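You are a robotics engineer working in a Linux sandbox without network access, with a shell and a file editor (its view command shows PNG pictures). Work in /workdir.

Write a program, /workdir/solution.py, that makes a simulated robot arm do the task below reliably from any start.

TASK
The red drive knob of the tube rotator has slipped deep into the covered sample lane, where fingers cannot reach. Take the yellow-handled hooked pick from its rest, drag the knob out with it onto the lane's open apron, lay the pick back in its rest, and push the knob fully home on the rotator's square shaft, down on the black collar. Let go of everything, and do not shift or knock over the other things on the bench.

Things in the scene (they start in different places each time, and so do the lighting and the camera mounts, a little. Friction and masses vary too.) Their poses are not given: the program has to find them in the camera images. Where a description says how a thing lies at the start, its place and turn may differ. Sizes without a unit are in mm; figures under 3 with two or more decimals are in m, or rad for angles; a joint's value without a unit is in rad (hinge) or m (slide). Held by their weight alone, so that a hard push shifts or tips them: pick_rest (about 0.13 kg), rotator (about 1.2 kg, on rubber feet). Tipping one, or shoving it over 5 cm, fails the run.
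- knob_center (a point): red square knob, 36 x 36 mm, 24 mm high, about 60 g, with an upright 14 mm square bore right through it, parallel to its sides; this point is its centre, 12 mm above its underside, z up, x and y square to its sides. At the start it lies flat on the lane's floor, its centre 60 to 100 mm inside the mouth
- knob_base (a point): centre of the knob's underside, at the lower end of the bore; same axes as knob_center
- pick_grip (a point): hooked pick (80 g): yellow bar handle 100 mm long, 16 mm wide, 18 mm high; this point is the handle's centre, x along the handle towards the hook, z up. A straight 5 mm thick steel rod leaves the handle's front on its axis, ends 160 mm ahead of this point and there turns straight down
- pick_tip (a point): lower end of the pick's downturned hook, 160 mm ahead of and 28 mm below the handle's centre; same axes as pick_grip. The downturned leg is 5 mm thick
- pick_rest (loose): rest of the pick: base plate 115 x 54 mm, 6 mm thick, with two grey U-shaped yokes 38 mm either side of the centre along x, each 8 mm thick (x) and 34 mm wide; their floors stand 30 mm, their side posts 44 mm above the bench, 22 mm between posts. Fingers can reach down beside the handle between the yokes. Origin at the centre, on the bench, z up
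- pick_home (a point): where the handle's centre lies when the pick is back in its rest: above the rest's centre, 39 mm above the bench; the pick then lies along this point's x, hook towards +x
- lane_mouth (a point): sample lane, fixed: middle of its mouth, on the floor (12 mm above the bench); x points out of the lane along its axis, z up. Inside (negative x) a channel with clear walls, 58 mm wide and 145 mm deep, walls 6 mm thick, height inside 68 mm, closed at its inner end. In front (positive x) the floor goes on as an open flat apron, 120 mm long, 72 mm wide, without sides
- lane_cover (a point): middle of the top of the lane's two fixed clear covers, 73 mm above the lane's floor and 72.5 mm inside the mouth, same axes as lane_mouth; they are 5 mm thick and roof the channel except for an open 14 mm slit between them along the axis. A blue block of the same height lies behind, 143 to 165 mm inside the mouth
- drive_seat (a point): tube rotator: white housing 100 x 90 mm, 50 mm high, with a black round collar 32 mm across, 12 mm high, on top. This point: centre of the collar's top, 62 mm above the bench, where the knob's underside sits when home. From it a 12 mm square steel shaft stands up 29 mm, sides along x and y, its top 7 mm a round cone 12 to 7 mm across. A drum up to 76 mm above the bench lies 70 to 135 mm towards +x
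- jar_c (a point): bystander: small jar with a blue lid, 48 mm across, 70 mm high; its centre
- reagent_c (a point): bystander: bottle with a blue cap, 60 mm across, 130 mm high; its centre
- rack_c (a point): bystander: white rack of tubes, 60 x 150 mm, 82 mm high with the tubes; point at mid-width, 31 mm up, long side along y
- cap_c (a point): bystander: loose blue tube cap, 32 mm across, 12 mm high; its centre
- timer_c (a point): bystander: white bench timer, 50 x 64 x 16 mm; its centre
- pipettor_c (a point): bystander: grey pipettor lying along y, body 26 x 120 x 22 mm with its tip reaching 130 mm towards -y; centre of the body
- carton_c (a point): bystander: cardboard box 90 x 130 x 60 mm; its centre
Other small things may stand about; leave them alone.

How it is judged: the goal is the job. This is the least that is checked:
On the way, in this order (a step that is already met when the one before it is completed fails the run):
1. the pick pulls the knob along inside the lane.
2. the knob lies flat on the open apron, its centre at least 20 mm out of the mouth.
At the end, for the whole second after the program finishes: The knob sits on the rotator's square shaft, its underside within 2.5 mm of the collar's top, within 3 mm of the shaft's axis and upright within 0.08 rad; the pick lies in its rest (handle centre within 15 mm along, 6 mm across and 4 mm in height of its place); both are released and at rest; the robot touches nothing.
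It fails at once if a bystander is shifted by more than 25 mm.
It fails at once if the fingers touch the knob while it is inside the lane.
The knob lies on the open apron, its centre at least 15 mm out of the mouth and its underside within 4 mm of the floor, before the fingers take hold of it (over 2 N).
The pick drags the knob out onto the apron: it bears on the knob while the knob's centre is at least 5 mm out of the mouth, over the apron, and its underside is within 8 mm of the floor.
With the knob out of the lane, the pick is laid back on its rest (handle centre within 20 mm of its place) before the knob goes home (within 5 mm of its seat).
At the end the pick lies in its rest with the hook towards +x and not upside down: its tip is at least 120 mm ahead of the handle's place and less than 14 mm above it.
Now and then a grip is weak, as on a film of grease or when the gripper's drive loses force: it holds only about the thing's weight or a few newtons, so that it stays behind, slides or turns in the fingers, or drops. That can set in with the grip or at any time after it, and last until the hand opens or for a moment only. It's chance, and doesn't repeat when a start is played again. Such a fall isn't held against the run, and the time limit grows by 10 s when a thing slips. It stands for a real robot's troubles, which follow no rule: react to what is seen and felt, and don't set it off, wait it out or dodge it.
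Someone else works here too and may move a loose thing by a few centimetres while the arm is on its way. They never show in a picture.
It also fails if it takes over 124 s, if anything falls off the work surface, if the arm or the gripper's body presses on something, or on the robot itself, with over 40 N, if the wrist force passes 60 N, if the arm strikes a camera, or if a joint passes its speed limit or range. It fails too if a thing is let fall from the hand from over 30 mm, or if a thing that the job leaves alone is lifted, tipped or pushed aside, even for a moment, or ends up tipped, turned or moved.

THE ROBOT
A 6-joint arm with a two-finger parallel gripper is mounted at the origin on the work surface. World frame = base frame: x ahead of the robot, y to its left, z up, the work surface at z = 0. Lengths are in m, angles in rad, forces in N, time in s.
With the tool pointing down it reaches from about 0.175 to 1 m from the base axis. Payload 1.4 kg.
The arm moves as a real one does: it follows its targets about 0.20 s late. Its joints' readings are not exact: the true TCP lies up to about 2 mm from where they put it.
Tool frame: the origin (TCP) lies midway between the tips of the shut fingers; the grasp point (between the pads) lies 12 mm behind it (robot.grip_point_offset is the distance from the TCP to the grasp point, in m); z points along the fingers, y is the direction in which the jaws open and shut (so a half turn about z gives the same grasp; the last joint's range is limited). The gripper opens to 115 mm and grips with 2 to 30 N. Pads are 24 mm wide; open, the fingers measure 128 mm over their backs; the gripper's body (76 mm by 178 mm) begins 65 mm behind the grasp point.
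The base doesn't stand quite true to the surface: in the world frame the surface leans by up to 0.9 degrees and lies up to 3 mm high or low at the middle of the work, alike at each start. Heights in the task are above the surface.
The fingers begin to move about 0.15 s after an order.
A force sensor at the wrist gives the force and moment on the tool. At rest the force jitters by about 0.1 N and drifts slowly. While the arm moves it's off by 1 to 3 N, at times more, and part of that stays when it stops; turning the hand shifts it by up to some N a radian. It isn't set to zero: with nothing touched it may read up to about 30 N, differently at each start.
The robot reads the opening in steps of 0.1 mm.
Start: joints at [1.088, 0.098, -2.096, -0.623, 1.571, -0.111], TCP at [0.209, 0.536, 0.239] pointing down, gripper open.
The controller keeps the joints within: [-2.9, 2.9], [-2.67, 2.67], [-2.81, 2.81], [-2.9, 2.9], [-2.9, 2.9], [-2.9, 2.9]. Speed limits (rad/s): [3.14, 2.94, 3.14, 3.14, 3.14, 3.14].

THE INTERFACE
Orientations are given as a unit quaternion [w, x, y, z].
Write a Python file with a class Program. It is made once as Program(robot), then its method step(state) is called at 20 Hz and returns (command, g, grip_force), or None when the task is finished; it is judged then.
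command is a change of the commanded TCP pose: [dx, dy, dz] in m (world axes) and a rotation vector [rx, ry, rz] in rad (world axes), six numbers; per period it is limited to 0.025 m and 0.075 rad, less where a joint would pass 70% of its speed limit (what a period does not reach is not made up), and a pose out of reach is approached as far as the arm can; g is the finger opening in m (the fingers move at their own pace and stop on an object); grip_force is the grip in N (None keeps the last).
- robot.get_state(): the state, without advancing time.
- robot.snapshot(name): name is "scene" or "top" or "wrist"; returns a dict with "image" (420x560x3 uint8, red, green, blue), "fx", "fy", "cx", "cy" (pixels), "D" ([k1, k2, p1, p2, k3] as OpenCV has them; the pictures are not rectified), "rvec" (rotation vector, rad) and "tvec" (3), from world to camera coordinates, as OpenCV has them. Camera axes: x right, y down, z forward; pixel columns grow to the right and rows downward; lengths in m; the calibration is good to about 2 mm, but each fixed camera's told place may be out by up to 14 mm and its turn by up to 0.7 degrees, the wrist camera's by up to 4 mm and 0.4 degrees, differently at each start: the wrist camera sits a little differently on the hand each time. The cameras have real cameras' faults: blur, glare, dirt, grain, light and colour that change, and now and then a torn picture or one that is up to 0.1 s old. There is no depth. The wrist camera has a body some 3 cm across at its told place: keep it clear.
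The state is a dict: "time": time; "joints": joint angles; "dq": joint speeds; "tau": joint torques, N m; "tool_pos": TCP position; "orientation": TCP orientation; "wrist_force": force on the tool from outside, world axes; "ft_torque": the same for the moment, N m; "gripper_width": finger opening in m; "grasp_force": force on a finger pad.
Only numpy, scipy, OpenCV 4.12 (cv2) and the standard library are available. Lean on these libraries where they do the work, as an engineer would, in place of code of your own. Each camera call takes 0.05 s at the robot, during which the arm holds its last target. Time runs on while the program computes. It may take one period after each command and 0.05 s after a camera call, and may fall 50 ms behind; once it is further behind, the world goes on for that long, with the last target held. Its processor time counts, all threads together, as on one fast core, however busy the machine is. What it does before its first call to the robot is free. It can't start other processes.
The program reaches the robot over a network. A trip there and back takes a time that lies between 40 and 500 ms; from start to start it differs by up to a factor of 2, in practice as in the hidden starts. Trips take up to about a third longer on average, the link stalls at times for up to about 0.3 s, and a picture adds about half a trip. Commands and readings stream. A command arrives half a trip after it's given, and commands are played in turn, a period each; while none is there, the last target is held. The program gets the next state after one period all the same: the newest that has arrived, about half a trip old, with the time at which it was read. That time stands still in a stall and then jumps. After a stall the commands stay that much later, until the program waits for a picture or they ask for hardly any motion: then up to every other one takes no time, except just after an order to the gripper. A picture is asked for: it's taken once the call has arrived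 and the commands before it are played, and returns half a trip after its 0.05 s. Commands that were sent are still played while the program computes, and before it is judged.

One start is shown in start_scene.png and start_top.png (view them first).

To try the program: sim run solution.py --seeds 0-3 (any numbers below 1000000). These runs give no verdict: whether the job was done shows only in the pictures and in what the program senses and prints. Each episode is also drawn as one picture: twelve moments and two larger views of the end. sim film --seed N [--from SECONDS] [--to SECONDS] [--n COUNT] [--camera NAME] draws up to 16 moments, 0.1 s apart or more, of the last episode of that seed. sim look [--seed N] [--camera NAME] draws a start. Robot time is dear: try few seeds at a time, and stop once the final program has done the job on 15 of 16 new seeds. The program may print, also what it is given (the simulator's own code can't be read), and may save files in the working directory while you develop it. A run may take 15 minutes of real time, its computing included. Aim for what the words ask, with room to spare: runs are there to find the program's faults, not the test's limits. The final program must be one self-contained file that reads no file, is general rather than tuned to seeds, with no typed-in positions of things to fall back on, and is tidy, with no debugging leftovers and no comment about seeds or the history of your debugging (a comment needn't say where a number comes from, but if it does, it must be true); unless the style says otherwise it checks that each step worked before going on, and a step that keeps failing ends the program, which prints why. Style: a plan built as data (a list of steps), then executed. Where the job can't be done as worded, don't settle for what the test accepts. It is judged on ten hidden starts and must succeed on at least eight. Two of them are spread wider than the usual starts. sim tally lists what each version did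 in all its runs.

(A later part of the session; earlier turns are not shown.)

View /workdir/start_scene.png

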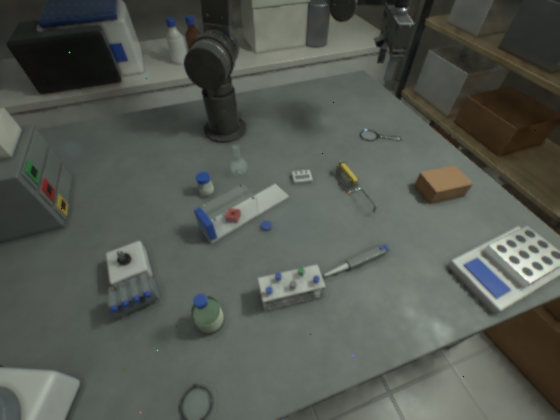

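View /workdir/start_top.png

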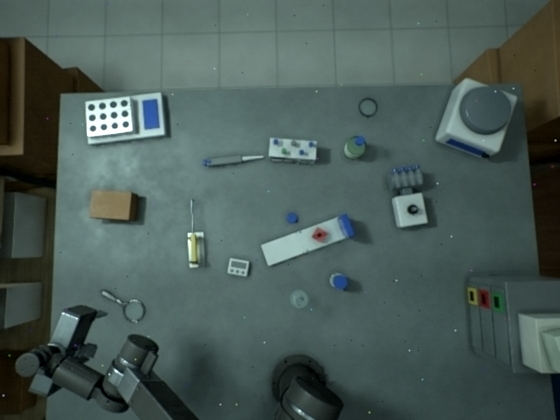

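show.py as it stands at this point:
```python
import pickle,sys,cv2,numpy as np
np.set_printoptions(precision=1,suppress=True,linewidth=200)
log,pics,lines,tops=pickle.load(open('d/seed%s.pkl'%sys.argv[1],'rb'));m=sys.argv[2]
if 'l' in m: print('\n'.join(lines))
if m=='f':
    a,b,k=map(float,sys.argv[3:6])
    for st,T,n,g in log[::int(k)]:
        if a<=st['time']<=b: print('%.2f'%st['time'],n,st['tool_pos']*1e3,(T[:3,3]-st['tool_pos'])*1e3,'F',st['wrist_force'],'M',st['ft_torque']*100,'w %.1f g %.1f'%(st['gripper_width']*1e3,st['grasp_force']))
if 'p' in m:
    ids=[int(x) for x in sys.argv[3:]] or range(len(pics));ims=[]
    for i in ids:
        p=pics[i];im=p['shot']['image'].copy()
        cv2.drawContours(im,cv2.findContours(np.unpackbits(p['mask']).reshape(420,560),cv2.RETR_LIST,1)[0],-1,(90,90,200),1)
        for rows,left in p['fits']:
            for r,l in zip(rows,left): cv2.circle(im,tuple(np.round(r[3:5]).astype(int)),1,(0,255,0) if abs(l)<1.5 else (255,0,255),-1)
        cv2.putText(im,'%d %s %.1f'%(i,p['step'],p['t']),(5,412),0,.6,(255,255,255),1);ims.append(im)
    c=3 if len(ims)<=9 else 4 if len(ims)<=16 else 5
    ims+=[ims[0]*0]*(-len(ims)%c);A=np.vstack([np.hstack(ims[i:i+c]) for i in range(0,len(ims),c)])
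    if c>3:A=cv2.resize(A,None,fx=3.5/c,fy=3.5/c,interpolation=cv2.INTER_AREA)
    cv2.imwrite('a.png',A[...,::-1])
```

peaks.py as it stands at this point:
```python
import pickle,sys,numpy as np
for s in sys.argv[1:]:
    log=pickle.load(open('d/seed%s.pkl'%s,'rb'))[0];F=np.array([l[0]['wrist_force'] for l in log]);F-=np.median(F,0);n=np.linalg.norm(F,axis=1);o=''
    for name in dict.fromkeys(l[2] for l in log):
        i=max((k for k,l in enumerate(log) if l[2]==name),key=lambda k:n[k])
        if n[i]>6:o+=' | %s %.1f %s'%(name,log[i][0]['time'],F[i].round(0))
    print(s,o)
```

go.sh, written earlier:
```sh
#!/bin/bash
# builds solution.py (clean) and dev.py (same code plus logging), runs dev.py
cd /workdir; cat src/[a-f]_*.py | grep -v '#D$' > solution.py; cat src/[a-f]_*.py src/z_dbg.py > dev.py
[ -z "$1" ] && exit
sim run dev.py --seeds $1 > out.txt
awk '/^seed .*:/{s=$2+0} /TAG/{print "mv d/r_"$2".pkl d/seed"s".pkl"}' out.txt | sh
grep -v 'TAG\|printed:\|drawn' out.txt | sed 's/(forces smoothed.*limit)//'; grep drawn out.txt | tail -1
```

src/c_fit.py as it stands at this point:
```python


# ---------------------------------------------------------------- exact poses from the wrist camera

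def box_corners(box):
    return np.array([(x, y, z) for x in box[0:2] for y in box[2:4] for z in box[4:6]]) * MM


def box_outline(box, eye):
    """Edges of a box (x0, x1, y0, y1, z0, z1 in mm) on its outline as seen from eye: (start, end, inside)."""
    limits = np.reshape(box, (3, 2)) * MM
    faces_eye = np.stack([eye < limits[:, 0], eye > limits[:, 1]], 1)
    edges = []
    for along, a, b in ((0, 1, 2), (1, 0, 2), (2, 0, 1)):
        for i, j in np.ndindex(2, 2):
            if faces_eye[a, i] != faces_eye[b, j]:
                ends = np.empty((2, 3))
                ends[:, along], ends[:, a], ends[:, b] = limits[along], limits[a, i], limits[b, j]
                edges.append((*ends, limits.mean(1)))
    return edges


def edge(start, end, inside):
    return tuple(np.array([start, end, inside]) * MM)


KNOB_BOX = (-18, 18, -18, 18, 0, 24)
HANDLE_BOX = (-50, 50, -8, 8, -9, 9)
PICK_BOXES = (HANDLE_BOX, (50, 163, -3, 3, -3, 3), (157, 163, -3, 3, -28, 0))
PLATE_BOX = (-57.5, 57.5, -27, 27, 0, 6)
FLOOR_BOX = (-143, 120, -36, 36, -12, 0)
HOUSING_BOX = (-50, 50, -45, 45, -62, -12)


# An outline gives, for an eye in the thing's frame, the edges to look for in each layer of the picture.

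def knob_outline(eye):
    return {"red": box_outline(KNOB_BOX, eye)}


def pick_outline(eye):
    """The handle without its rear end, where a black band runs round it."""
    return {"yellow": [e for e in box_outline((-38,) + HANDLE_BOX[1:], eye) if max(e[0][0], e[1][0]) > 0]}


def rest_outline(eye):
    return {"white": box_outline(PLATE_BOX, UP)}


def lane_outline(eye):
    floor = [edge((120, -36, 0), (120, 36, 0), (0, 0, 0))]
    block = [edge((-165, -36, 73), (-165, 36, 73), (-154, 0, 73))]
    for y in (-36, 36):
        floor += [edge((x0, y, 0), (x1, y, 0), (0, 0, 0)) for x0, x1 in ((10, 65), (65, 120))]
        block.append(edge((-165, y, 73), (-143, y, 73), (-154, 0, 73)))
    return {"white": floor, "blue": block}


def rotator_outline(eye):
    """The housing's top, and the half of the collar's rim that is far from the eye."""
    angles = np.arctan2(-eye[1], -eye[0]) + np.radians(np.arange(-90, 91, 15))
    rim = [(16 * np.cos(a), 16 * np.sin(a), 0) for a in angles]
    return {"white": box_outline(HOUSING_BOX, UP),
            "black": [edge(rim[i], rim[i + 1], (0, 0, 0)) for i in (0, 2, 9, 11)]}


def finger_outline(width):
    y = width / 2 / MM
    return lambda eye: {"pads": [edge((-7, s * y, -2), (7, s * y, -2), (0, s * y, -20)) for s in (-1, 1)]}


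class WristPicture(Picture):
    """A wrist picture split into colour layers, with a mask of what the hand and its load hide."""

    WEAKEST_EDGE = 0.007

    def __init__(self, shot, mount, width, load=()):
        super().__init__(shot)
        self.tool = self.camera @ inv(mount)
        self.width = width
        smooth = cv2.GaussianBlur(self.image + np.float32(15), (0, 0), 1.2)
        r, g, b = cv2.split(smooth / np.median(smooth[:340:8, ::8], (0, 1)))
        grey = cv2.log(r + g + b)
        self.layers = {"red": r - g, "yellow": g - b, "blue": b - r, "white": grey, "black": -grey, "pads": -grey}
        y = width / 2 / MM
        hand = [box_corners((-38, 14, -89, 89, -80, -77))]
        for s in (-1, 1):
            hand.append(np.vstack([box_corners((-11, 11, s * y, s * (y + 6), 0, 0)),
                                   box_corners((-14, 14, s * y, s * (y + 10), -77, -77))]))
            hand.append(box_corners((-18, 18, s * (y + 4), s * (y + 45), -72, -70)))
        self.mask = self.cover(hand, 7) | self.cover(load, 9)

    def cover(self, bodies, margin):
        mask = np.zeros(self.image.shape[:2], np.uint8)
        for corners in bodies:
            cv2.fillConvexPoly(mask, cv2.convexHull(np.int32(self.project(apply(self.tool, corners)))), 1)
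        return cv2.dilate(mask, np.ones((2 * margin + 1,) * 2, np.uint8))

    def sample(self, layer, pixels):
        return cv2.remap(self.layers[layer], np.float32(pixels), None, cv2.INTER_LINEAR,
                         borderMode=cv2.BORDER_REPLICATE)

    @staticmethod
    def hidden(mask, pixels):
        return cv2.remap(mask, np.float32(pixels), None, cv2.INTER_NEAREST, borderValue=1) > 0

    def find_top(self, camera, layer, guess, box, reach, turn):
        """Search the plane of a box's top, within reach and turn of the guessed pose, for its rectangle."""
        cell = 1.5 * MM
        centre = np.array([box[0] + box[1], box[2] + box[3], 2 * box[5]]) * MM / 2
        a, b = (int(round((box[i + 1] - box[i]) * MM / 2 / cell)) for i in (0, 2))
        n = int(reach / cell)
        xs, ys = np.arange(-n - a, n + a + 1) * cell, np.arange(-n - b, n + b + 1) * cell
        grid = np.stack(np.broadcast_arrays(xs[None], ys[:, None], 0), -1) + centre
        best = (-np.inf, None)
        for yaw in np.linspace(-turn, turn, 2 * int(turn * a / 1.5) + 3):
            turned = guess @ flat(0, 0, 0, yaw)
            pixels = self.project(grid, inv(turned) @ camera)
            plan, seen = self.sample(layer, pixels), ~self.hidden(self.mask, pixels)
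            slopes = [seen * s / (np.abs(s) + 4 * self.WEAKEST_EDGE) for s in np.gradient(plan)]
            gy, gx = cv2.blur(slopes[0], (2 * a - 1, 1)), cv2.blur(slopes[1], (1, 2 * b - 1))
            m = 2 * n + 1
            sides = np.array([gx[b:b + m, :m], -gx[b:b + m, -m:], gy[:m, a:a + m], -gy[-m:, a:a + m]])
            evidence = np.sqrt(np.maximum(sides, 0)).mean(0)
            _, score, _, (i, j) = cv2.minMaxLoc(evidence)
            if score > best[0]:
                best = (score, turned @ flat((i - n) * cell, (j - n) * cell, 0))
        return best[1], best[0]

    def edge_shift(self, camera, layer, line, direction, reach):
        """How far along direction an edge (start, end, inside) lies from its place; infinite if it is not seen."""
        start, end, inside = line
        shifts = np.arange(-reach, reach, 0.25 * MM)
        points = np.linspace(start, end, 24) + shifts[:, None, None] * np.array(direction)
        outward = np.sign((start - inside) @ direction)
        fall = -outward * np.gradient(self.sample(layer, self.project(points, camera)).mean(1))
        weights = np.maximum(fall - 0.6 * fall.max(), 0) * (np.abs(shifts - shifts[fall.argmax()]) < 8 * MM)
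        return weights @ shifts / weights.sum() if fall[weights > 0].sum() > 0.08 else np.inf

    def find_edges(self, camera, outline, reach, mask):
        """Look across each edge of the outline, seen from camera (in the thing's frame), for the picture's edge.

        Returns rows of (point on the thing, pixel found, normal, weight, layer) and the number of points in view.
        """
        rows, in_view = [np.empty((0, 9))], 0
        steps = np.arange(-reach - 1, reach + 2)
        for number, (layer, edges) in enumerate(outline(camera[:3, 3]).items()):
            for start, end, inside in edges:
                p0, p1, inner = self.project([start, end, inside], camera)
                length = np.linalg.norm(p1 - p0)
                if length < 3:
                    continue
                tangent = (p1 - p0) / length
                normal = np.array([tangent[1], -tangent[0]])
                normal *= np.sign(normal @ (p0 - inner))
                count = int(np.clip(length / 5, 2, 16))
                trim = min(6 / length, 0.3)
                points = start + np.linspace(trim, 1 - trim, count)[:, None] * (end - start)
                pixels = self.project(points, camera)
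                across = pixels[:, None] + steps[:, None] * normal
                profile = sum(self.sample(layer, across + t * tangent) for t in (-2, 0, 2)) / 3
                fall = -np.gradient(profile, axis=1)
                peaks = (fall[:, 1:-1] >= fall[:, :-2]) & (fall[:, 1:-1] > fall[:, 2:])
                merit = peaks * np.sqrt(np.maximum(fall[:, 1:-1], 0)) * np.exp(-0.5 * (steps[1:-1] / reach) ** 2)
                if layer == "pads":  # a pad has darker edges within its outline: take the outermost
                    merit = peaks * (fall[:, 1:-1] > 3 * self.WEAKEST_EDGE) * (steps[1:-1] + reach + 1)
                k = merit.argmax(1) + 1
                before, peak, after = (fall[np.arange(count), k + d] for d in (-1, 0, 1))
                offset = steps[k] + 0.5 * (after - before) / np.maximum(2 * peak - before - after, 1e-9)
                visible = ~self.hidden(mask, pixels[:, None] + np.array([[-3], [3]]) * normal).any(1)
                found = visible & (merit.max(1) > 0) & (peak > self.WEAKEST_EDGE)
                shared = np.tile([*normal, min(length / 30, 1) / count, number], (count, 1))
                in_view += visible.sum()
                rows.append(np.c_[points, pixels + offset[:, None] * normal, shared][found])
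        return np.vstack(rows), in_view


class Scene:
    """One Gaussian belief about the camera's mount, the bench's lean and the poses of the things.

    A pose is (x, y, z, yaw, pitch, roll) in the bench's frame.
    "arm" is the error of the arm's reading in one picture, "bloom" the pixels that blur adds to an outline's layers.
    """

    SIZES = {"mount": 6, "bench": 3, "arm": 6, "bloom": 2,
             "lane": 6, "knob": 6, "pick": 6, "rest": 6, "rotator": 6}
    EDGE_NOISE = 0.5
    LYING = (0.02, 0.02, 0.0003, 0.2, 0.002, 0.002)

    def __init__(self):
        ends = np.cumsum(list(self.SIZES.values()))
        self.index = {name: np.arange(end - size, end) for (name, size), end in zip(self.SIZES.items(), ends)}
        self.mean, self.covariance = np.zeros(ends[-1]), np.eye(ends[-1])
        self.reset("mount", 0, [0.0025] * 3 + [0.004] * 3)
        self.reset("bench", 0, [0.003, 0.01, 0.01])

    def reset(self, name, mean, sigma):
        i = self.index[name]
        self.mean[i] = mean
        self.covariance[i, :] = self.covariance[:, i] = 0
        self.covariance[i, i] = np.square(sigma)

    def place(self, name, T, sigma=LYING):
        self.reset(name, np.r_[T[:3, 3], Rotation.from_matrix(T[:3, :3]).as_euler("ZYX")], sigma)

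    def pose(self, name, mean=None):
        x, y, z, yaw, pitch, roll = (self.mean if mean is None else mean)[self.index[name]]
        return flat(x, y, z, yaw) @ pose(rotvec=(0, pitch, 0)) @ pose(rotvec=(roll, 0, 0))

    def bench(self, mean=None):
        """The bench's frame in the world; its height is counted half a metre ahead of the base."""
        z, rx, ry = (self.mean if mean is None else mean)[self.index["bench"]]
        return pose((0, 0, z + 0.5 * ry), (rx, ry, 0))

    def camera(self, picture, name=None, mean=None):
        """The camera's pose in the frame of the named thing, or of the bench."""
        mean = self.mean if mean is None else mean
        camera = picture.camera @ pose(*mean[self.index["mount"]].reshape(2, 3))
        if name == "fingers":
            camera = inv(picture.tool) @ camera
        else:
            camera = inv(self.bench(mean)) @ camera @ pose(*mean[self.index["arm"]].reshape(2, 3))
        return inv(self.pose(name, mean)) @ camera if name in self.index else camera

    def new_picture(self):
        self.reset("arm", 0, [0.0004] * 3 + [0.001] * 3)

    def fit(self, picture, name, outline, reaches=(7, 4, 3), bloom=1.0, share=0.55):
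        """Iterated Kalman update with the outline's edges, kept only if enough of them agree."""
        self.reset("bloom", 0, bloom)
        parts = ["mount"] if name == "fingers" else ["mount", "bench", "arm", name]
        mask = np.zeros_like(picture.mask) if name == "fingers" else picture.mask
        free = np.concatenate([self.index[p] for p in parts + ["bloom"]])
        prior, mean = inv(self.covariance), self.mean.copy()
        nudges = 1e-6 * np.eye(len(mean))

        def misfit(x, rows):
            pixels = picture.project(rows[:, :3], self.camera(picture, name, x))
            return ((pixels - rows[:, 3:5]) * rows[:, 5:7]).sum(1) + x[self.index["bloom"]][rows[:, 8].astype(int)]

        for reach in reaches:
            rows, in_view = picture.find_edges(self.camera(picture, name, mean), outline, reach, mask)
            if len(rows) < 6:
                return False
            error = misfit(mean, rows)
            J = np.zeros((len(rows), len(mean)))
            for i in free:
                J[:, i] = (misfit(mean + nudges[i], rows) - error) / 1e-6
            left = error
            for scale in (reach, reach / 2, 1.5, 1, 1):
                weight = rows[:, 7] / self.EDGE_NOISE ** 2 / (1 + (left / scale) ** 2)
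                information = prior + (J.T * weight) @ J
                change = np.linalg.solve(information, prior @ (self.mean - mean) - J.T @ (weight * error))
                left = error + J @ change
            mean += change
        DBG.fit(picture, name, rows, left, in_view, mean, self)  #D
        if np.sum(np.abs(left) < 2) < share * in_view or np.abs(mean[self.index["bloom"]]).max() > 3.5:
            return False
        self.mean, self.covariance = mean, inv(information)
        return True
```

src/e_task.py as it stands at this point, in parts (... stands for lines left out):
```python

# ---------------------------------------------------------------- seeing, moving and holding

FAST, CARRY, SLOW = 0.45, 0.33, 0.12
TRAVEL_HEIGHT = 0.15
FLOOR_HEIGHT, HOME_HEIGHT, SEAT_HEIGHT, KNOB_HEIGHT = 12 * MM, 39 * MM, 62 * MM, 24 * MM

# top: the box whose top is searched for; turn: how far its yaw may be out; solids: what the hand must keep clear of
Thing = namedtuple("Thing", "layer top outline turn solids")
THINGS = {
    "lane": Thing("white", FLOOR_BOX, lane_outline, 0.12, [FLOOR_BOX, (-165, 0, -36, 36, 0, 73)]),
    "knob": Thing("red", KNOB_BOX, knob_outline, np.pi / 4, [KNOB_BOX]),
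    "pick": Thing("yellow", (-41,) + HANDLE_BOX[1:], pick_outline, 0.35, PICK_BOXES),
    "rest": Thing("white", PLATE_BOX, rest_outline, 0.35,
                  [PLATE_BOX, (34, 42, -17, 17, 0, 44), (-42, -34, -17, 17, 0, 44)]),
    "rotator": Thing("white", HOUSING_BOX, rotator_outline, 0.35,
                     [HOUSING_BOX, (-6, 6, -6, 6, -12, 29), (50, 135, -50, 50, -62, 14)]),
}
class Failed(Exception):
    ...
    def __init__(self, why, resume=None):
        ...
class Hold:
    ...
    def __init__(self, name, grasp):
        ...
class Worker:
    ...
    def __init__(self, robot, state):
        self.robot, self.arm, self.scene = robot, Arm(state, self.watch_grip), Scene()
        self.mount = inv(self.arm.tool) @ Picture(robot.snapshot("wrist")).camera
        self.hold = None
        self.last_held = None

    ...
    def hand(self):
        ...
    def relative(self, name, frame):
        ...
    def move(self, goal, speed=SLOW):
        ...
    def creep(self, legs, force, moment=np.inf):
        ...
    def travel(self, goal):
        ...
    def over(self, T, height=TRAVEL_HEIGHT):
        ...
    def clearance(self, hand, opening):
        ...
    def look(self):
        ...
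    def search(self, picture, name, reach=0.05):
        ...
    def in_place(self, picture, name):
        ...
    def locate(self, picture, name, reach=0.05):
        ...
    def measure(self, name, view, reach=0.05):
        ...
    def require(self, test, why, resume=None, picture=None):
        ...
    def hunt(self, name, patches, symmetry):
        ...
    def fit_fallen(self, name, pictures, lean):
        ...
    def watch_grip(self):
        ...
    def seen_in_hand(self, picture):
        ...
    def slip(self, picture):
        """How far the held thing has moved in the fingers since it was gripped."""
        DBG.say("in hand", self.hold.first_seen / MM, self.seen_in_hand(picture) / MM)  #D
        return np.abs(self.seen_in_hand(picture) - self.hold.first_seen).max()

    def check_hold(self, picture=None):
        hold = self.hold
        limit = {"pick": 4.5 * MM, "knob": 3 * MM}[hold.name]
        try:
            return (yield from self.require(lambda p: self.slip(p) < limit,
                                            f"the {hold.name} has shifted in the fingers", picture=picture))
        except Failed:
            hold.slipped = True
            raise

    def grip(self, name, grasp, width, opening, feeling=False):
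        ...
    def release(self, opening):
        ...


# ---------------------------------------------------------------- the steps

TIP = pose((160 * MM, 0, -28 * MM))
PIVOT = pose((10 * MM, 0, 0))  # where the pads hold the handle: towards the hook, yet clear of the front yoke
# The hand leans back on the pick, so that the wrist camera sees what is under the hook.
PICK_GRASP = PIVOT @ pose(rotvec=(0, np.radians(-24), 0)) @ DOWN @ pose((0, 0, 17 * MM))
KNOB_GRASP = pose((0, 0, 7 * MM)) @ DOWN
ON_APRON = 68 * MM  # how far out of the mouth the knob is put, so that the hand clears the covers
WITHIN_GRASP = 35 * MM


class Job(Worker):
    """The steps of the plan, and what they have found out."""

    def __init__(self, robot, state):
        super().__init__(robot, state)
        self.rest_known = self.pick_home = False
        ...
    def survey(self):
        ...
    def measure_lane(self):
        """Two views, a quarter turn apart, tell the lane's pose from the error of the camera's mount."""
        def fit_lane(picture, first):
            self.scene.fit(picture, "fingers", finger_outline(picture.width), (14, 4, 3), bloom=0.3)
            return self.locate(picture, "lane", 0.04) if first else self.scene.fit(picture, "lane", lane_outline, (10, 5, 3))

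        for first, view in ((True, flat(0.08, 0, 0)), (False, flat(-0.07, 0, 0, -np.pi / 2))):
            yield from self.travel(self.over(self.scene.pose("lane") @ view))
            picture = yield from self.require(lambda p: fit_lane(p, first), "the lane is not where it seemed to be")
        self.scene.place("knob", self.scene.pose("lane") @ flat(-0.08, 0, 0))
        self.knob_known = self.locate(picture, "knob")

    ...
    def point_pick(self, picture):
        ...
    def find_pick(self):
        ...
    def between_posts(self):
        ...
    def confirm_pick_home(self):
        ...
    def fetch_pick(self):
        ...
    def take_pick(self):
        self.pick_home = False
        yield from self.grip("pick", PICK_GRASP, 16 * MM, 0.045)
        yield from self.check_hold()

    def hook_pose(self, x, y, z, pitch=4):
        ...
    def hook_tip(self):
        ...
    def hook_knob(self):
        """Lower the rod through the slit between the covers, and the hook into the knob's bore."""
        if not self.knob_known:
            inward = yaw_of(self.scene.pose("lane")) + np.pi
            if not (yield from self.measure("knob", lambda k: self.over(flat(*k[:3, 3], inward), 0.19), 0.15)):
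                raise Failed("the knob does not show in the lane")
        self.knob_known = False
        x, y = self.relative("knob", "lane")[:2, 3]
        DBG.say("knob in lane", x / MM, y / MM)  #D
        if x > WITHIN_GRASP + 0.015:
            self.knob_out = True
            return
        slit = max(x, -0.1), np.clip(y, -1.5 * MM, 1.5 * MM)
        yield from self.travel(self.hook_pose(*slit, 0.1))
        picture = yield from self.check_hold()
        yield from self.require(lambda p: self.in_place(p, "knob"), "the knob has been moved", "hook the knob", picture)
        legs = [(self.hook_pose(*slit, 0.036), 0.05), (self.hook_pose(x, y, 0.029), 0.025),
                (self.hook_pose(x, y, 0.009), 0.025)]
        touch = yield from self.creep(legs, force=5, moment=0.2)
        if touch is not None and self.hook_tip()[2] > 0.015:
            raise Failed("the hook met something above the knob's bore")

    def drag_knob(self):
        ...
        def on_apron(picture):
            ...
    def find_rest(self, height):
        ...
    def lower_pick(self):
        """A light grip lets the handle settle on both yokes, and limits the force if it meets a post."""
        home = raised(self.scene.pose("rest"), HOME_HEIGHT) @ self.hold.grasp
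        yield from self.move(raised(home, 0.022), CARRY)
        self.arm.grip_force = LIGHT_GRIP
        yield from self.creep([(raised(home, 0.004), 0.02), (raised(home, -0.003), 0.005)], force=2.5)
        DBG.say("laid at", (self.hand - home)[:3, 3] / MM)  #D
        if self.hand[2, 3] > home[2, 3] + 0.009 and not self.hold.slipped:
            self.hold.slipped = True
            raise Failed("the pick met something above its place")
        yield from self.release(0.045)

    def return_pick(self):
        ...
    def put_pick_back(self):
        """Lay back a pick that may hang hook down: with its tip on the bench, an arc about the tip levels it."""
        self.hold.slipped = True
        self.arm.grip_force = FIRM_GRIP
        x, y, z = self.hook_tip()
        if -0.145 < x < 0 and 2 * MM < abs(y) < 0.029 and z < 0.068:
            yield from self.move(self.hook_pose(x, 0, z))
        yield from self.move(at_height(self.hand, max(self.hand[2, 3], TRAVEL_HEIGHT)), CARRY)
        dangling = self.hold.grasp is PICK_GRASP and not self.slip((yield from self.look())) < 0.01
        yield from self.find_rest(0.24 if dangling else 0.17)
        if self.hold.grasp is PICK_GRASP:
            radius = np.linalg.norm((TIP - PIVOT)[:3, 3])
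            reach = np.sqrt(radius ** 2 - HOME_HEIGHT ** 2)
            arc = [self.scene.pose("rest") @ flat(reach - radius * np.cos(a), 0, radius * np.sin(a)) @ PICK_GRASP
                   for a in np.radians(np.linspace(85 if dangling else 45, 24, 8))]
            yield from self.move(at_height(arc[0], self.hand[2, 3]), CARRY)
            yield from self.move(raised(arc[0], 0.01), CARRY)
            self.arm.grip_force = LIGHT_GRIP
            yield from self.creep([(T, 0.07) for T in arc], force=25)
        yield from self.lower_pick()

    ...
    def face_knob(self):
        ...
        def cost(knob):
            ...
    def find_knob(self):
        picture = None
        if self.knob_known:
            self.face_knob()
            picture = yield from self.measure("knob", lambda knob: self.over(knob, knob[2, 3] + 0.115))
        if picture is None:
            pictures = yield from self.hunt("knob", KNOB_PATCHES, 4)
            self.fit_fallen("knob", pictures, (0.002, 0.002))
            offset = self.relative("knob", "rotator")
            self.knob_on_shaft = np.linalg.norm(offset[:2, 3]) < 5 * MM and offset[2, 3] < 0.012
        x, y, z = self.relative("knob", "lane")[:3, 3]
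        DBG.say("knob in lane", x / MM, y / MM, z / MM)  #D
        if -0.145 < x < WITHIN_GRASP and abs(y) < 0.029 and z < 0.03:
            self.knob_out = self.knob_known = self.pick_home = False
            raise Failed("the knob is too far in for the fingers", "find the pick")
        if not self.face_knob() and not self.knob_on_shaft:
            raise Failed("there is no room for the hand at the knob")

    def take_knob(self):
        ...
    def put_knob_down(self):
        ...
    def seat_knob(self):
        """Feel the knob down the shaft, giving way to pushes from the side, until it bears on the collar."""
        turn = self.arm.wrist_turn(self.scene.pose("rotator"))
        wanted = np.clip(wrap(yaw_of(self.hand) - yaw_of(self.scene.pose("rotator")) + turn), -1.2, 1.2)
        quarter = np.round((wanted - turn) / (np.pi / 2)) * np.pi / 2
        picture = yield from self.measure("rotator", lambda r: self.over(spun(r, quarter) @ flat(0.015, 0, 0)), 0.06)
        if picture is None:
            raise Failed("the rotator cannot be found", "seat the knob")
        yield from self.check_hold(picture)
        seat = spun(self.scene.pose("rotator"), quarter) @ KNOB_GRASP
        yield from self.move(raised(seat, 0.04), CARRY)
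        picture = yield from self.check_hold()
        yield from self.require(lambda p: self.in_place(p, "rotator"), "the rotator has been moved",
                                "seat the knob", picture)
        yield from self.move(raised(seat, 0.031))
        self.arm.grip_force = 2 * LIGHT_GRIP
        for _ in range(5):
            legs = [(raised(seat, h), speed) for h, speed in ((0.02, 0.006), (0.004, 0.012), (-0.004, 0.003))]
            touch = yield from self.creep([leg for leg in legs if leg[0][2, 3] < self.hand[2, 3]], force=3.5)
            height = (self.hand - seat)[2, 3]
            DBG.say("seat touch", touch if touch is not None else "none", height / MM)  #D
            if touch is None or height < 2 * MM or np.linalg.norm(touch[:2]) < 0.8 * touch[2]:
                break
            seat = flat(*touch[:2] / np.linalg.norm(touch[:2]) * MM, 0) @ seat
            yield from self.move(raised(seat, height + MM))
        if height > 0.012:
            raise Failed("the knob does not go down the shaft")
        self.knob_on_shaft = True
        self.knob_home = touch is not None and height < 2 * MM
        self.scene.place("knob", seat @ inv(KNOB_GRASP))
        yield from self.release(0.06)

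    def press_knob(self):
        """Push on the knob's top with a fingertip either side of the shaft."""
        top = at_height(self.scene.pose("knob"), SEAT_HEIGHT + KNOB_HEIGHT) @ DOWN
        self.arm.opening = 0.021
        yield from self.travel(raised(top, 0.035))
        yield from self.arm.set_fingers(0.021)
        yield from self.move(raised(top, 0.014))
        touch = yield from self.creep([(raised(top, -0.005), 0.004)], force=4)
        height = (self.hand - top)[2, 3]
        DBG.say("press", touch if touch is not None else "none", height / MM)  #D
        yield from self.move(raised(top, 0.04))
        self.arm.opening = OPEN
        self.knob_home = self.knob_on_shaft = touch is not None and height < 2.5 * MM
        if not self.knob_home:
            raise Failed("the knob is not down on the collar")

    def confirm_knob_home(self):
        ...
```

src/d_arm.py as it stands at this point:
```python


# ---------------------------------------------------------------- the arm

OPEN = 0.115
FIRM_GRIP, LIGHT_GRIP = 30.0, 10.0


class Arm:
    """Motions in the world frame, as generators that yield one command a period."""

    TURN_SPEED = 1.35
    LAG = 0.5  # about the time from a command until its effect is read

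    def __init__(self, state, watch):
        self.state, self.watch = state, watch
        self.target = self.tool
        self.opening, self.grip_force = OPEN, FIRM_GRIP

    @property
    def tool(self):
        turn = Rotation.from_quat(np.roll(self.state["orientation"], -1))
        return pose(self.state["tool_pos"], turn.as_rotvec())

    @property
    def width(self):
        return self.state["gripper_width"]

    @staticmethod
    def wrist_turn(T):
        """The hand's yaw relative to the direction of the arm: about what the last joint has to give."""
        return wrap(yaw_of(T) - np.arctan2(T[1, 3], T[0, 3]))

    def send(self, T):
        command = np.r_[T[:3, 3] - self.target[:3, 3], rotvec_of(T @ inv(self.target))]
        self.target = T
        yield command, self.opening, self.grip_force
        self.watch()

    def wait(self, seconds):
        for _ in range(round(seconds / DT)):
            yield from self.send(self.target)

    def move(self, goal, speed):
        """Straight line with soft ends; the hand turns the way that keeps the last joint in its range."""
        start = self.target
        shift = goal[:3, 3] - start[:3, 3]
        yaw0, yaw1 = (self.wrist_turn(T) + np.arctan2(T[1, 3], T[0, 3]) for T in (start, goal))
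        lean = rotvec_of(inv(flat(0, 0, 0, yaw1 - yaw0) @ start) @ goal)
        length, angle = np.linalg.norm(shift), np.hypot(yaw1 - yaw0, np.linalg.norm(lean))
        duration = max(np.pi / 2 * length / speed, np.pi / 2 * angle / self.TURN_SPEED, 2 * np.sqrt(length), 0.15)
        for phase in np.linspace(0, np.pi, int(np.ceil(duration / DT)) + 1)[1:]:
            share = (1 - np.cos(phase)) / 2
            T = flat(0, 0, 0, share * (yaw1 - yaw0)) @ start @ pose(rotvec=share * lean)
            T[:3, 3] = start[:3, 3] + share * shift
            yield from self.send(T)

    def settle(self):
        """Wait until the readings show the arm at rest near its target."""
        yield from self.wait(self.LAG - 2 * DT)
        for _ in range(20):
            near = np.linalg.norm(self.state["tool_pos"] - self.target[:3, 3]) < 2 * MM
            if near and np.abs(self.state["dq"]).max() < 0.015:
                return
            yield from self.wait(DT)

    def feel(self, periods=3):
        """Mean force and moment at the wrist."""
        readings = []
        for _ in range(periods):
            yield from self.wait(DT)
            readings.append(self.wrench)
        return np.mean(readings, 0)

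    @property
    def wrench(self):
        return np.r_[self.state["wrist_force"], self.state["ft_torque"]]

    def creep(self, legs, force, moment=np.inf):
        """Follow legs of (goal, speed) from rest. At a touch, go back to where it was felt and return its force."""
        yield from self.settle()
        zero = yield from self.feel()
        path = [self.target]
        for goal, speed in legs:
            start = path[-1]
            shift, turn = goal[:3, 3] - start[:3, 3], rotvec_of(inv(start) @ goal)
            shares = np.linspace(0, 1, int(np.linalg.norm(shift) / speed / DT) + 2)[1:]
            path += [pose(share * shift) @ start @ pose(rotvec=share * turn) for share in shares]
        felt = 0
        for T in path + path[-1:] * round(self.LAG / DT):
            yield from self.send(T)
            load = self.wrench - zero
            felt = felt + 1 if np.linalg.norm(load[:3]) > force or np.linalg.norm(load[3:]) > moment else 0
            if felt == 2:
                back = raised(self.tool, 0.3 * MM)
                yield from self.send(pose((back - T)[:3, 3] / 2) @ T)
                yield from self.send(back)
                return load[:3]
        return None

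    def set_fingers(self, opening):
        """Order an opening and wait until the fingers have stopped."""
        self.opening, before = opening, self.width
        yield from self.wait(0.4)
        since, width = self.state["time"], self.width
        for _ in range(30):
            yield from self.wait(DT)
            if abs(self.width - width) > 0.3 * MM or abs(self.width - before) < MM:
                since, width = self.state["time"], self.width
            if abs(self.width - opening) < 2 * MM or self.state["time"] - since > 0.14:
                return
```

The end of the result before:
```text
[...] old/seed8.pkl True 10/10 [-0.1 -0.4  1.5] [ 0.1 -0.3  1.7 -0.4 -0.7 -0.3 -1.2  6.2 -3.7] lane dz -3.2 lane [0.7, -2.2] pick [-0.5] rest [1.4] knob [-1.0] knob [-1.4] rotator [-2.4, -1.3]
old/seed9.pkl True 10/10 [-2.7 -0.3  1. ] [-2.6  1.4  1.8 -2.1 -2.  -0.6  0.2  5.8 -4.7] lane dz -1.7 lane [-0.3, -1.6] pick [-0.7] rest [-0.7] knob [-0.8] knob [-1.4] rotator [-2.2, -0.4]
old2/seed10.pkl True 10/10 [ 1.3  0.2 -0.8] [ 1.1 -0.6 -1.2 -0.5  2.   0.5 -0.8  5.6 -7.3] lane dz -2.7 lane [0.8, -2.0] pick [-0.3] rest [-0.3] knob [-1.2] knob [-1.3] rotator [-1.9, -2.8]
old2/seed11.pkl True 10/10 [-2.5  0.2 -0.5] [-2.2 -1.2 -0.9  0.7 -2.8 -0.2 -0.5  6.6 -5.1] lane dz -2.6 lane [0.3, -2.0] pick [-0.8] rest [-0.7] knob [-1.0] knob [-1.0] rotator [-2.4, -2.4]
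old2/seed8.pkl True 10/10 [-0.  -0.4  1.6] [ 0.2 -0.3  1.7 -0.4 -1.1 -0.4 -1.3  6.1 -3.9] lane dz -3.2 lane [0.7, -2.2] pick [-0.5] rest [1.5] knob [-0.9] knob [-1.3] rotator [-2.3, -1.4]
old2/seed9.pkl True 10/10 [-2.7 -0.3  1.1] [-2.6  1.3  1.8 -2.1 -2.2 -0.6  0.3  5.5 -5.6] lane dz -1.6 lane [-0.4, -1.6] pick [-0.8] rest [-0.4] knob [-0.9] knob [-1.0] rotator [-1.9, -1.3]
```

```bash
cd /workdir; python3 - <<'E'
s=open('src/c_fit.py').read()
s=s.replace('''    EDGE_NOISE = 0.5
''','''    USUAL_BLOOM = {"lane": (0.6, -2.0), "knob": -1.1, "pick": -0.7, "rest": 0, "rotator": (-2.2, -1.5), "fingers": 0}
    EDGE_NOISE = 0.5
''').replace("the pixels that blur adds to an outline's layers.","\n    the pixels by which blur and rounded edges grow or shrink an outline in each of its layers.").replace('"bloom" \n    the pixels','and "bloom"\n    the pixels')
s=s.replace("bloom=1.0, share=0.55)","share=0.55)").replace('self.reset("bloom", 0, bloom)','self.reset("bloom", self.USUAL_BLOOM[name], 0.3 if name == "fingers" else 0.8)').replace(' or np.abs(mean[self.index["bloom"]]).max() > 3.5:',' or np.abs(mean - self.mean)[self.index["bloom"]].max() > 3:')
open('src/c_fit.py','w').write(s)
s=open('src/e_task.py').read()
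a=s.index("        def fit_lane");b=s.index('        self.scene.place("knob", self.scene.pose("lane") @ flat(-0.08')
s=s[:a]+'''        why = "the lane is not where it seemed to be"
        yield from self.travel(self.over(self.scene.pose("lane") @ flat(0.08, 0, 0)))
        along = yield from self.require(lambda p: self.locate(p, "lane", 0.04), why)
        yield from self.travel(self.over(self.scene.pose("lane") @ flat(-0.07, 0, 0, -np.pi / 2)))

        def fit_fingers_and_lane(across):
            # The fingers are the same in all three pictures; the median takes out what lies behind them.
            across.layers["pads"] = np.median([p.layers["black"] for p in (self.first_picture, along, across)], 0)
            self.scene.fit(across, "fingers", finger_outline(across.width), (13, 4, 3), share=0.8)
            return self.scene.fit(across, "lane", lane_outline, (12, 8, 4, 3), share=0.7)

        picture = yield from self.require(fit_fingers_and_lane, why)
'''+s[b:]
s=s.replace('''        self.mount = inv(self.arm.tool) @ Picture(robot.snapshot("wrist")).camera
''','''        shot = robot.snapshot("wrist")
        self.mount = inv(self.arm.tool) @ Picture(shot).camera
        self.first_picture = WristPicture(shot, self.mount, self.arm.width)
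''')
s=s.replace('''        return np.abs(self.seen_in_hand(picture) - self.hold.first_seen).max()
''','''        return np.abs((self.seen_in_hand(picture) - self.hold.first_seen) / SLIP_ALLOWED[self.hold.name]).max()
''').replace('since it was gripped."""','since it was gripped, as a share of what is allowed."""').replace('''        limit = {"pick": 4.5 * MM, "knob": 3 * MM}[hold.name]
''','').replace("self.slip(p) < limit","self.slip(p) < 1").replace("self.look())) < 0.01","self.look())) < 2").replace('''
# top: the box''','''SLIP_ALLOWED = {"pick": (4 * MM, 5.5 * MM), "knob": 3 * MM}

# top: the box''')
s=s.replace('''        slit = max(x, -0.1), np.clip(y, -1.5 * MM, 1.5 * MM)
        yield from self.travel(self.hook_pose(*slit, 0.1))
''','''        yield from self.travel(self.hook_pose(x, 0, 0.1))
''').replace('''        legs = [(self.hook_pose(*slit, 0.036)''','''        x += self.seen_in_hand(picture)[0]
        slit = max(x, -0.1), np.clip(y, -1.5 * MM, 1.5 * MM)
        legs = [(self.hook_pose(*slit, 0.085), 0.05), (self.hook_pose(*slit, 0.036)''').replace('''0.05), (self.hook_pose(x, y, 0.029), 0.025),
                (self''','''0.05),
                (self.hook_pose(x, y, 0.029), 0.025), (self''')
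s=s.replace("        self.arm.grip_force = 2 * LIGHT_GRIP\n","        self.arm.grip_force = LIGHT_GRIP\n")
s=s.replace('''            self.arm.grip_force = LIGHT_GRIP
            yield from self.creep([(T''','''            self.arm.grip_force = 1.5 * LIGHT_GRIP
            yield from self.creep([(T''').replace("0, radius * np.sin(a)) @","0, (radius + 0.005) * np.sin(a))\n                   @").replace("PICK_GRASP\n                   for a in","PICK_GRASP for a in")
s=s.replace('''            offset = self.relative("knob", "rotator")
''','''            if distance_across(self.scene.pose("knob"), self.scene.pose("rotator")) < 0.07:
                self.locate(pictures[-1], "rotator")
            offset = self.relative("knob", "rotator")
''')
s=s.replace("height < 2 * MM or","height < HOME_WITHIN or").replace("touch is not None and height < 2 * MM","touch is not None and height < HOME_WITHIN").replace("height < 2.5 * MM","height < HOME_WITHIN + MM").replace("WITHIN_GRASP = 35 * MM\n","WITHIN_GRASP = 35 * MM\nHOME_WITHIN = 3 * MM  # a hard stop this near the collar's height as the camera gives it is the collar\n").replace("(0.004, 0.012), (-0.004, 0.003)","(0.005, 0.012), (-0.004, 0.003)")
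open('src/e_task.py','w').write(s)
s=open('src/d_arm.py').read().replace("30.0, 10.0","30.0, 12.0");open('src/d_arm.py','w').write(s)
s=open('v7.py').read().replace(",.3,.9)",",.8)").replace(",bloom=5","");open('v7.py','w').write(s)
E
python3 v7.py | cut -c1-120
cat > brief.sh <<'E'
for s in $*; do echo "== $s $(python3 show.py $s l | grep ' fit ' | tail -1 | sed 's/.*mb//')"; python3 show.py $s l | grep 'fingers\|laid\|touch\|press \|on rot\|in rest\|in lane' | cut -c7-60 | sed 's/ bl .*//' | tr '\n' '|'; echo;  python3 show.py $s l | grep 'in hand' | cut -c16- | tr '\n' '|'; echo; done
E
./go.sh 8-15; sh brief.sh $(seq 8 15); python3 peaks.py $(seq 8 15)
```

```text
plane z,dx,dy [1.8 8.2 4. ] [-0.2 -0.1 -0.1  0.1  0.1  0.  -0.1 -0.1 -0.3 -0.1  0.1  0.2  0.3]
old/seed10.pkl True 10/10 [ 1.3  0.2 -0.7] [ 1.3 -0.5 -1.  -0.5  0.7  0.   0.  -3.2 -5.7] lane dz -1.9 lane [1.0, -2.1] 
old/seed12.pkl True 10/10 [-0.9 -0.8  2.8] [-1.   1.7  3.8 -2.   0.7 -0.2  1.5  3.5 -4.4] lane dz -0.8 lane [0.4, -2.1] 
old/seed4.pkl True 10/10 [-1.   0.8 -2.9] [-1.2  2.  -2.5 -1.3  0.3  0.4  1.3 -0.2  0. ] lane dz -1.1 lane [0.8, -1.9] p
old/seed5.pkl True 10/10 [-2.   0.2 -0.7] [-2.   3.7  0.6 -3.2 -1.3 -0.6  0.8 -0.  -2.7] lane dz -1.5 lane [0.5, -2.2] p
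old/seed6.pkl True 10/10 [-2.2 -0.7  2.6] [-2.1 -0.   3.  -1.  -1.  -0.1  1.1  2.3 -4. ] lane dz -0.5 lane [0.8, -2.1] p
old/seed7.pkl True 10/10 [-0.2 -0.4  1.2] [-0.1 -0.3  1.4 -0.3 -0.8 -0.2  1.  -2.5 -1.8] lane dz -1.1 lane [1.1, -1.8] p
old/seed8.pkl True 10/10 [-0.1 -0.4  1.5] [ 0.2 -0.3  1.7 -0.5 -1.3 -0.4 -0.4 -0.9 -4.9] lane dz -2.0 lane [0.7, -2.2] p
old/seed9.pkl True 10/10 [-2.7 -0.3  1. ] [-2.5  1.4  1.8 -2.2 -2.7 -0.8  0.5 -1.8 -6.3] lane dz -0.6 lane [-0.2, -1.7] 
old2/seed10.pkl True 10/10 [ 1.3  0.2 -0.8] [ 1.2 -0.7 -1.1 -0.6  1.4  0.3  0.4 -1.2 -6.8] lane dz -1.6 lane [0.8, -2.0]
old2/seed11.pkl True 10/10 [-2.5  0.2 -0.5] [-2.1 -1.2 -0.9  0.7 -3.4 -0.4 -0.7 -0.2 -2.9] lane dz -1.4 lane [0.3, -2.0]
old2/seed8.pkl True 10/10 [-0.  -0.4  1.6] [ 0.3 -0.3  1.8 -0.5 -1.7 -0.6 -0.4 -1.1 -5.5] lane dz -2.1 lane [0.7, -2.2] 
old2/seed9.pkl True 10/10 [-2.7 -0.3  1.1] [-2.5  1.2  1.8 -2.2 -2.8 -0.8  0.6 -1.9 -7.3] lane dz -0.6 lane [-0.3, -1.7]
seed 8: ran (76.34 s, 1.35 s of it while the program computed)
  peaks : {'wrist_N': 23.57, 'joint_speed': 0.46}; upsets: ['rotator was moved 16 mm at 61.3 s']
    47.8 s, take the knob: the knob has shifted in the fingers
    Done: the knob is home on the shaft and the pick lies in its rest.
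seed 9: ran (62.42 s, 1.55 s of it while the program computed)
  peaks : {'wrist_N': 16.16, 'joint_speed': 0.49}; upsets: ['rotator was moved 22 mm at 47.6 s']
    Done: the knob is home on the shaft and the pick lies in its rest.
seed 10: ran (72.08 s, 1.25 s of it while the program computed)
  peaks : {'wrist_N': 16.19, 'joint_speed': 0.5}
    Done: the knob is home on the shaft and the pick lies in its rest.
seed 11: ran (70.66 s, 2.43 s of it while the program computed)
  peaks : {'wrist_N': 20.54, 'joint_speed': 0.57}
    Done: the knob is home on the shaft and the pick lies in its rest.
seed 12: ran (108.57 s, 1.27 s of it while the program computed)
  peaks : {'wrist_N': 28.93, 'joint_speed': 0.6}
    53.5 s, seat the knob: the knob does not go down the shaft
    75.8 s, seat the knob: the knob does not go down the shaft
    Done: the knob is home on the shaft and the pick lies in its rest.
seed 13: ran (71.41 s, 1.56 s of it while the program computed)
  peaks : {'wrist_N': 26.53, 'joint_speed': 0.59}; upsets: ['rotator was moved 32 mm at 48.5 s']
    Done: the knob is home on the shaft and the pick lies in its rest.
seed 14: ran (66.65 s, 1.13 s of it while the program computed)
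  peaks : {'wrist_N': 18.07, 'joint_speed': 0.41}
    Done: the knob is home on the shaft and the pick lies in its rest.
seed 15: ran (64.39 s, 1.34 s of it while the program computed)
  peaks : {'wrist_N': 12.06, 'joint_speed': 0.58}
    Done: the knob is home on the shaft and the pick lies in its rest.
8 run
seed 15 drawn, picture: /workdir/pics/film_33_15.png
== 8  [0.4, -0.4, 1.5, -0.9, -1.8, -0.7, -0.2, -1.3, -6.5]
   fit fingers 10/10 0.03 | knob in lane -65.24 -1.09| laid at [0.0, 0.0, -3.0]| pick in rest [-0.1, -0.7] -0.21| knob in lane 64.0 0.85 -0.02| FAILED the knob has shifted in the fingers| knob in lane 63.42 -0.76 -0.01| seat touch [-0.9, 0.7, 5.6] -1.98| knob on rotator [0.2, -0.9, 0.0]|
[-0.4, -2.8] [-0.3, -3.9]|[-0.4, -2.8] [-0.2, -4.1]|[-0.4, -2.8] [-0.1, -4.2]|[-0.4, -2.8] [-0.2, -4.2]|[1.1] [4.7]|[1.1] [4.6]|[0.8] [0.5]|[0.8] [-0.5]|[0.8] [-0.3]|
== 9  [-2.5, 1.2, 1.6, -2.7, -2.6, -0.7, 1.0, -0.1, -8.5]
   fit fingers 10/10 0.1 | knob in lane -72.32 2.23| laid at [0.4, 0.3, 0.8]| pick in rest [0.4, 1.4] 0.06| knob in lane 64.27 -0.29 0.0| seat touch [-1.1, 1.7, 8.5] -1.28| knob on rotator [0.3, -1.9, 0.0]|
[-1.5, -1.0] [-1.3, -2.4]|[-1.5, -1.0] [-1.5, -3.8]|[-1.5, -1.0] [-1.4, -4.0]|[-1.5, -1.0] [-1.6, -3.6]|[0.1] [-0.2]|[0.1] [-0.7]|[0.1] [-0.6]|
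== 10  [1.6, -0.6, -1.2, -0.6, 0.1, -0.1, 0.5, 0.7, -4.8]
   fit fingers 10/10 0.4 | knob in lane -79.93 -2.82| laid at [0.2, 0.2, 0.9]| pick in rest [0.2, 1.2] 0.14| knob in lane 66.78 -1.35 0.03| seat touch none -4.0| STEP press the knob home| press [-1.4, 0.7, 6.7] 0.47| knob on rotator [0.2, 0.0, -0.0]|
[-1.8, -4.4] [-2.1, -5.7]|[-1.8, -4.4] [-2.3, -6.0]|[-1.8, -4.4] [-2.1, -6.5]|[-1.8, -4.4] [-2.3, -6.5]|[-0.1] [-0.3]|[-0.1] [-1.0]|[-0.1] [-1.1]|
== 11  [-1.9, -1.3, -1.3, 0.7, -4.0, -0.7, -0.7, -2.4, -0.6]
   fit fingers 10/10 0.43 | knob in lane -94.83 1.65| laid at [0.5, 0.3, 2.0]| pick in rest [0.4, 0.8] 0.14| knob in lane 66.77 -2.22 -0.01| seat touch none -4.0| STEP press the knob home| press [-2.2, 2.4, 7.0] 1.15| knob on rotator [-0.7, -1.0, -0.0]|
[-1.4, -1.3] [-1.5, -2.4]|[-1.4, -1.3] [-1.7, -3.0]|[-1.4, -1.3] [-1.6, -3.3]|[-1.4, -1.3] [-1.6, -2.6]|[1.3] [1.3]|[1.3] [0.8]|[1.3] [1.0]|
== 12  [-1.1, 1.5, 3.7, -2.2, 1.1, -0.1, 1.6, -0.9, -5.5]
   fit fingers 10/10 0.14 | knob in lane -86.74 -1.66| laid at [0.1, 0.1, 2.5]| pick in rest [0.1, 0.6] 0.09| knob in lane 66.23 -2.18 -0.03| seat touch [-4.6, 2.3, 6.8] 20.36| knob in lane 67.12 -0.79 -0.01| seat touch [-4.2, 1.5, 6.2] 20.64| knob in lane 67.71 -1.24 -0.01| seat touch [-3.8, 1.4, 5.0] 20.22| seat touch [-2.5, 1.3, 3.8] -1.87| knob on rotator [-1.1, -0.9, -0.0]|
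[-1.8, -6.2] [-1.4, -7.0]|[-1.8, -6.2] [-1.2, -6.2]|[-1.8, -6.2] [-1.1, -5.7]|[-1.8, -6.2] [-1.4, -6.9]|[0.1] [-0.3]|[0.1] [-1.1]|[0.1] [-1.1]|[0.7] [0.6]|[0.7] [-0.3]|[0.7] [-0.2]|[0.1] [0.0]|[0.1] [-0.8]|[0.1] [-0.7]|
== 13  [-2.9, 0.9, 2.9, -2.3, -2.6, -0.7, 1.2, -0.2, -7.8]
   fit fingers 10/10 0.07 | knob in lane -98.26 2.4| laid at [0.2, 0.3, 1.2]| pick in rest [0.8, -0.1] 0.1| knob in lane 64.05 -2.06 -0.03| seat touch none -4.0| STEP press the knob home| press [-2.8, 2.1, 5.9] -0.83| knob on rotator [-0.5, -1.1, 0.0]|
[-2.3, -5.5] [-1.6, -5.0]|[-2.3, -5.5] [-1.6, -6.0]|[-2.3, -5.5] [-1.4, -6.0]|[-2.3, -5.5] [-1.4, -4.2]|[0.2] [0.1]|[0.2] [-0.2]|[0.2] [-0.1]|
== 14  [-1.9, -0.0, 0.8, -0.7, -0.9, -0.0, 1.4, -2.5, -6.4]
   fit fingers 10/10 0.05 | knob in lane -74.45 0.58| laid at [0.3, 0.3, 0.8]| pick in rest [-0.1, 1.5] -0.04| knob in lane 64.65 -0.27 0.01| seat touch none -4.0| STEP press the knob home| press [-1.3, 1.0, 5.2] -0.59| knob on rotator [0.2, -0.5, -0.0]|
[-1.0, -2.2] [-1.1, -3.8]|[-1.0, -2.2] [-1.4, -3.2]|[-1.0, -2.2] [-1.3, -3.2]|[-1.0, -2.2] [-1.3, -3.7]|[-0.1] [-0.4]|[-0.1] [-1.3]|[-0.1] [-1.3]|
== 15  [1.9, 0.3, 2.9, -0.4, 2.7, 0.1, 1.1, -2.6, -1.5]
   fit fingers 10/10 0.13 | knob in lane -77.51 -1.58| laid at [-0.1, -0.0, 3.7]| pick in rest [-0.5, 0.0] 0.21| knob in lane 68.61 1.87 0.0| seat touch [-2.2, 2.5, 6.7] -3.25| knob on rotator [-0.6, -1.0, -0.0]|
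[-2.0, -4.0] [-2.1, -5.0]|[-2.0, -4.0] [-2.1, -4.5]|[-2.0, -4.0] [-2.0, -4.5]|[-2.0, -4.0] [-2.1, -5.4]|[1.7] [1.6]|[1.7] [1.2]|[1.7] [1.5]|
8  | take the pick 15.4 [-2. -1.  6.] | take the knob 45.9 [-2. -0.  7.] | put a slipped knob down 50.4 [-6.  0. 24.] | seat the knob 72.2 [-1.  3. 11.]
9  | lay the pick back 35.6 [-3. -1. 12.] | take the knob 43.6 [-2. -0.  7.] | seat the knob 58.4 [-6.  5. 15.]
10  | lay the pick back 37.9 [-3. -1. 15.] | take the knob 47.3 [-2. -0.  6.] | press the knob home 68.8 [-2.  2. 17.]
11  | lay the pick back 37.5 [-4. -1. 14.] | take the knob 47.0 [-2.  1.  8.] | press the knob home 67.7 [-8.  8. 18.]
12  | lay the pick back 35.0 [-2. -1. 12.] | take the knob 43.8 [-2. -0.  6.] | seat the knob 98.8 [-14.   7.  25.] | put a slipped knob down 76.1 [-14.   7.  24.]
13  | lay the pick back 36.5 [-3. -1. 12.] | take the knob 45.2 [-3. -1.  6.] | press the knob home 68.4 [-12.   8.  22.] | check the knob 68.5 [-12.   8.  22.]
14  | lay the pick back 34.8 [-2. -1. 11.] | take the knob 43.5 [-2. -1.  6.] | press the knob home 63.6 [-8.  4. 16.]
15  | lay the pick back 36.6 [-3. -1. 13.] | take the knob 46.5 [-2.  0.  6.] | seat the knob 60.3 [-4.  4.  9.]
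```

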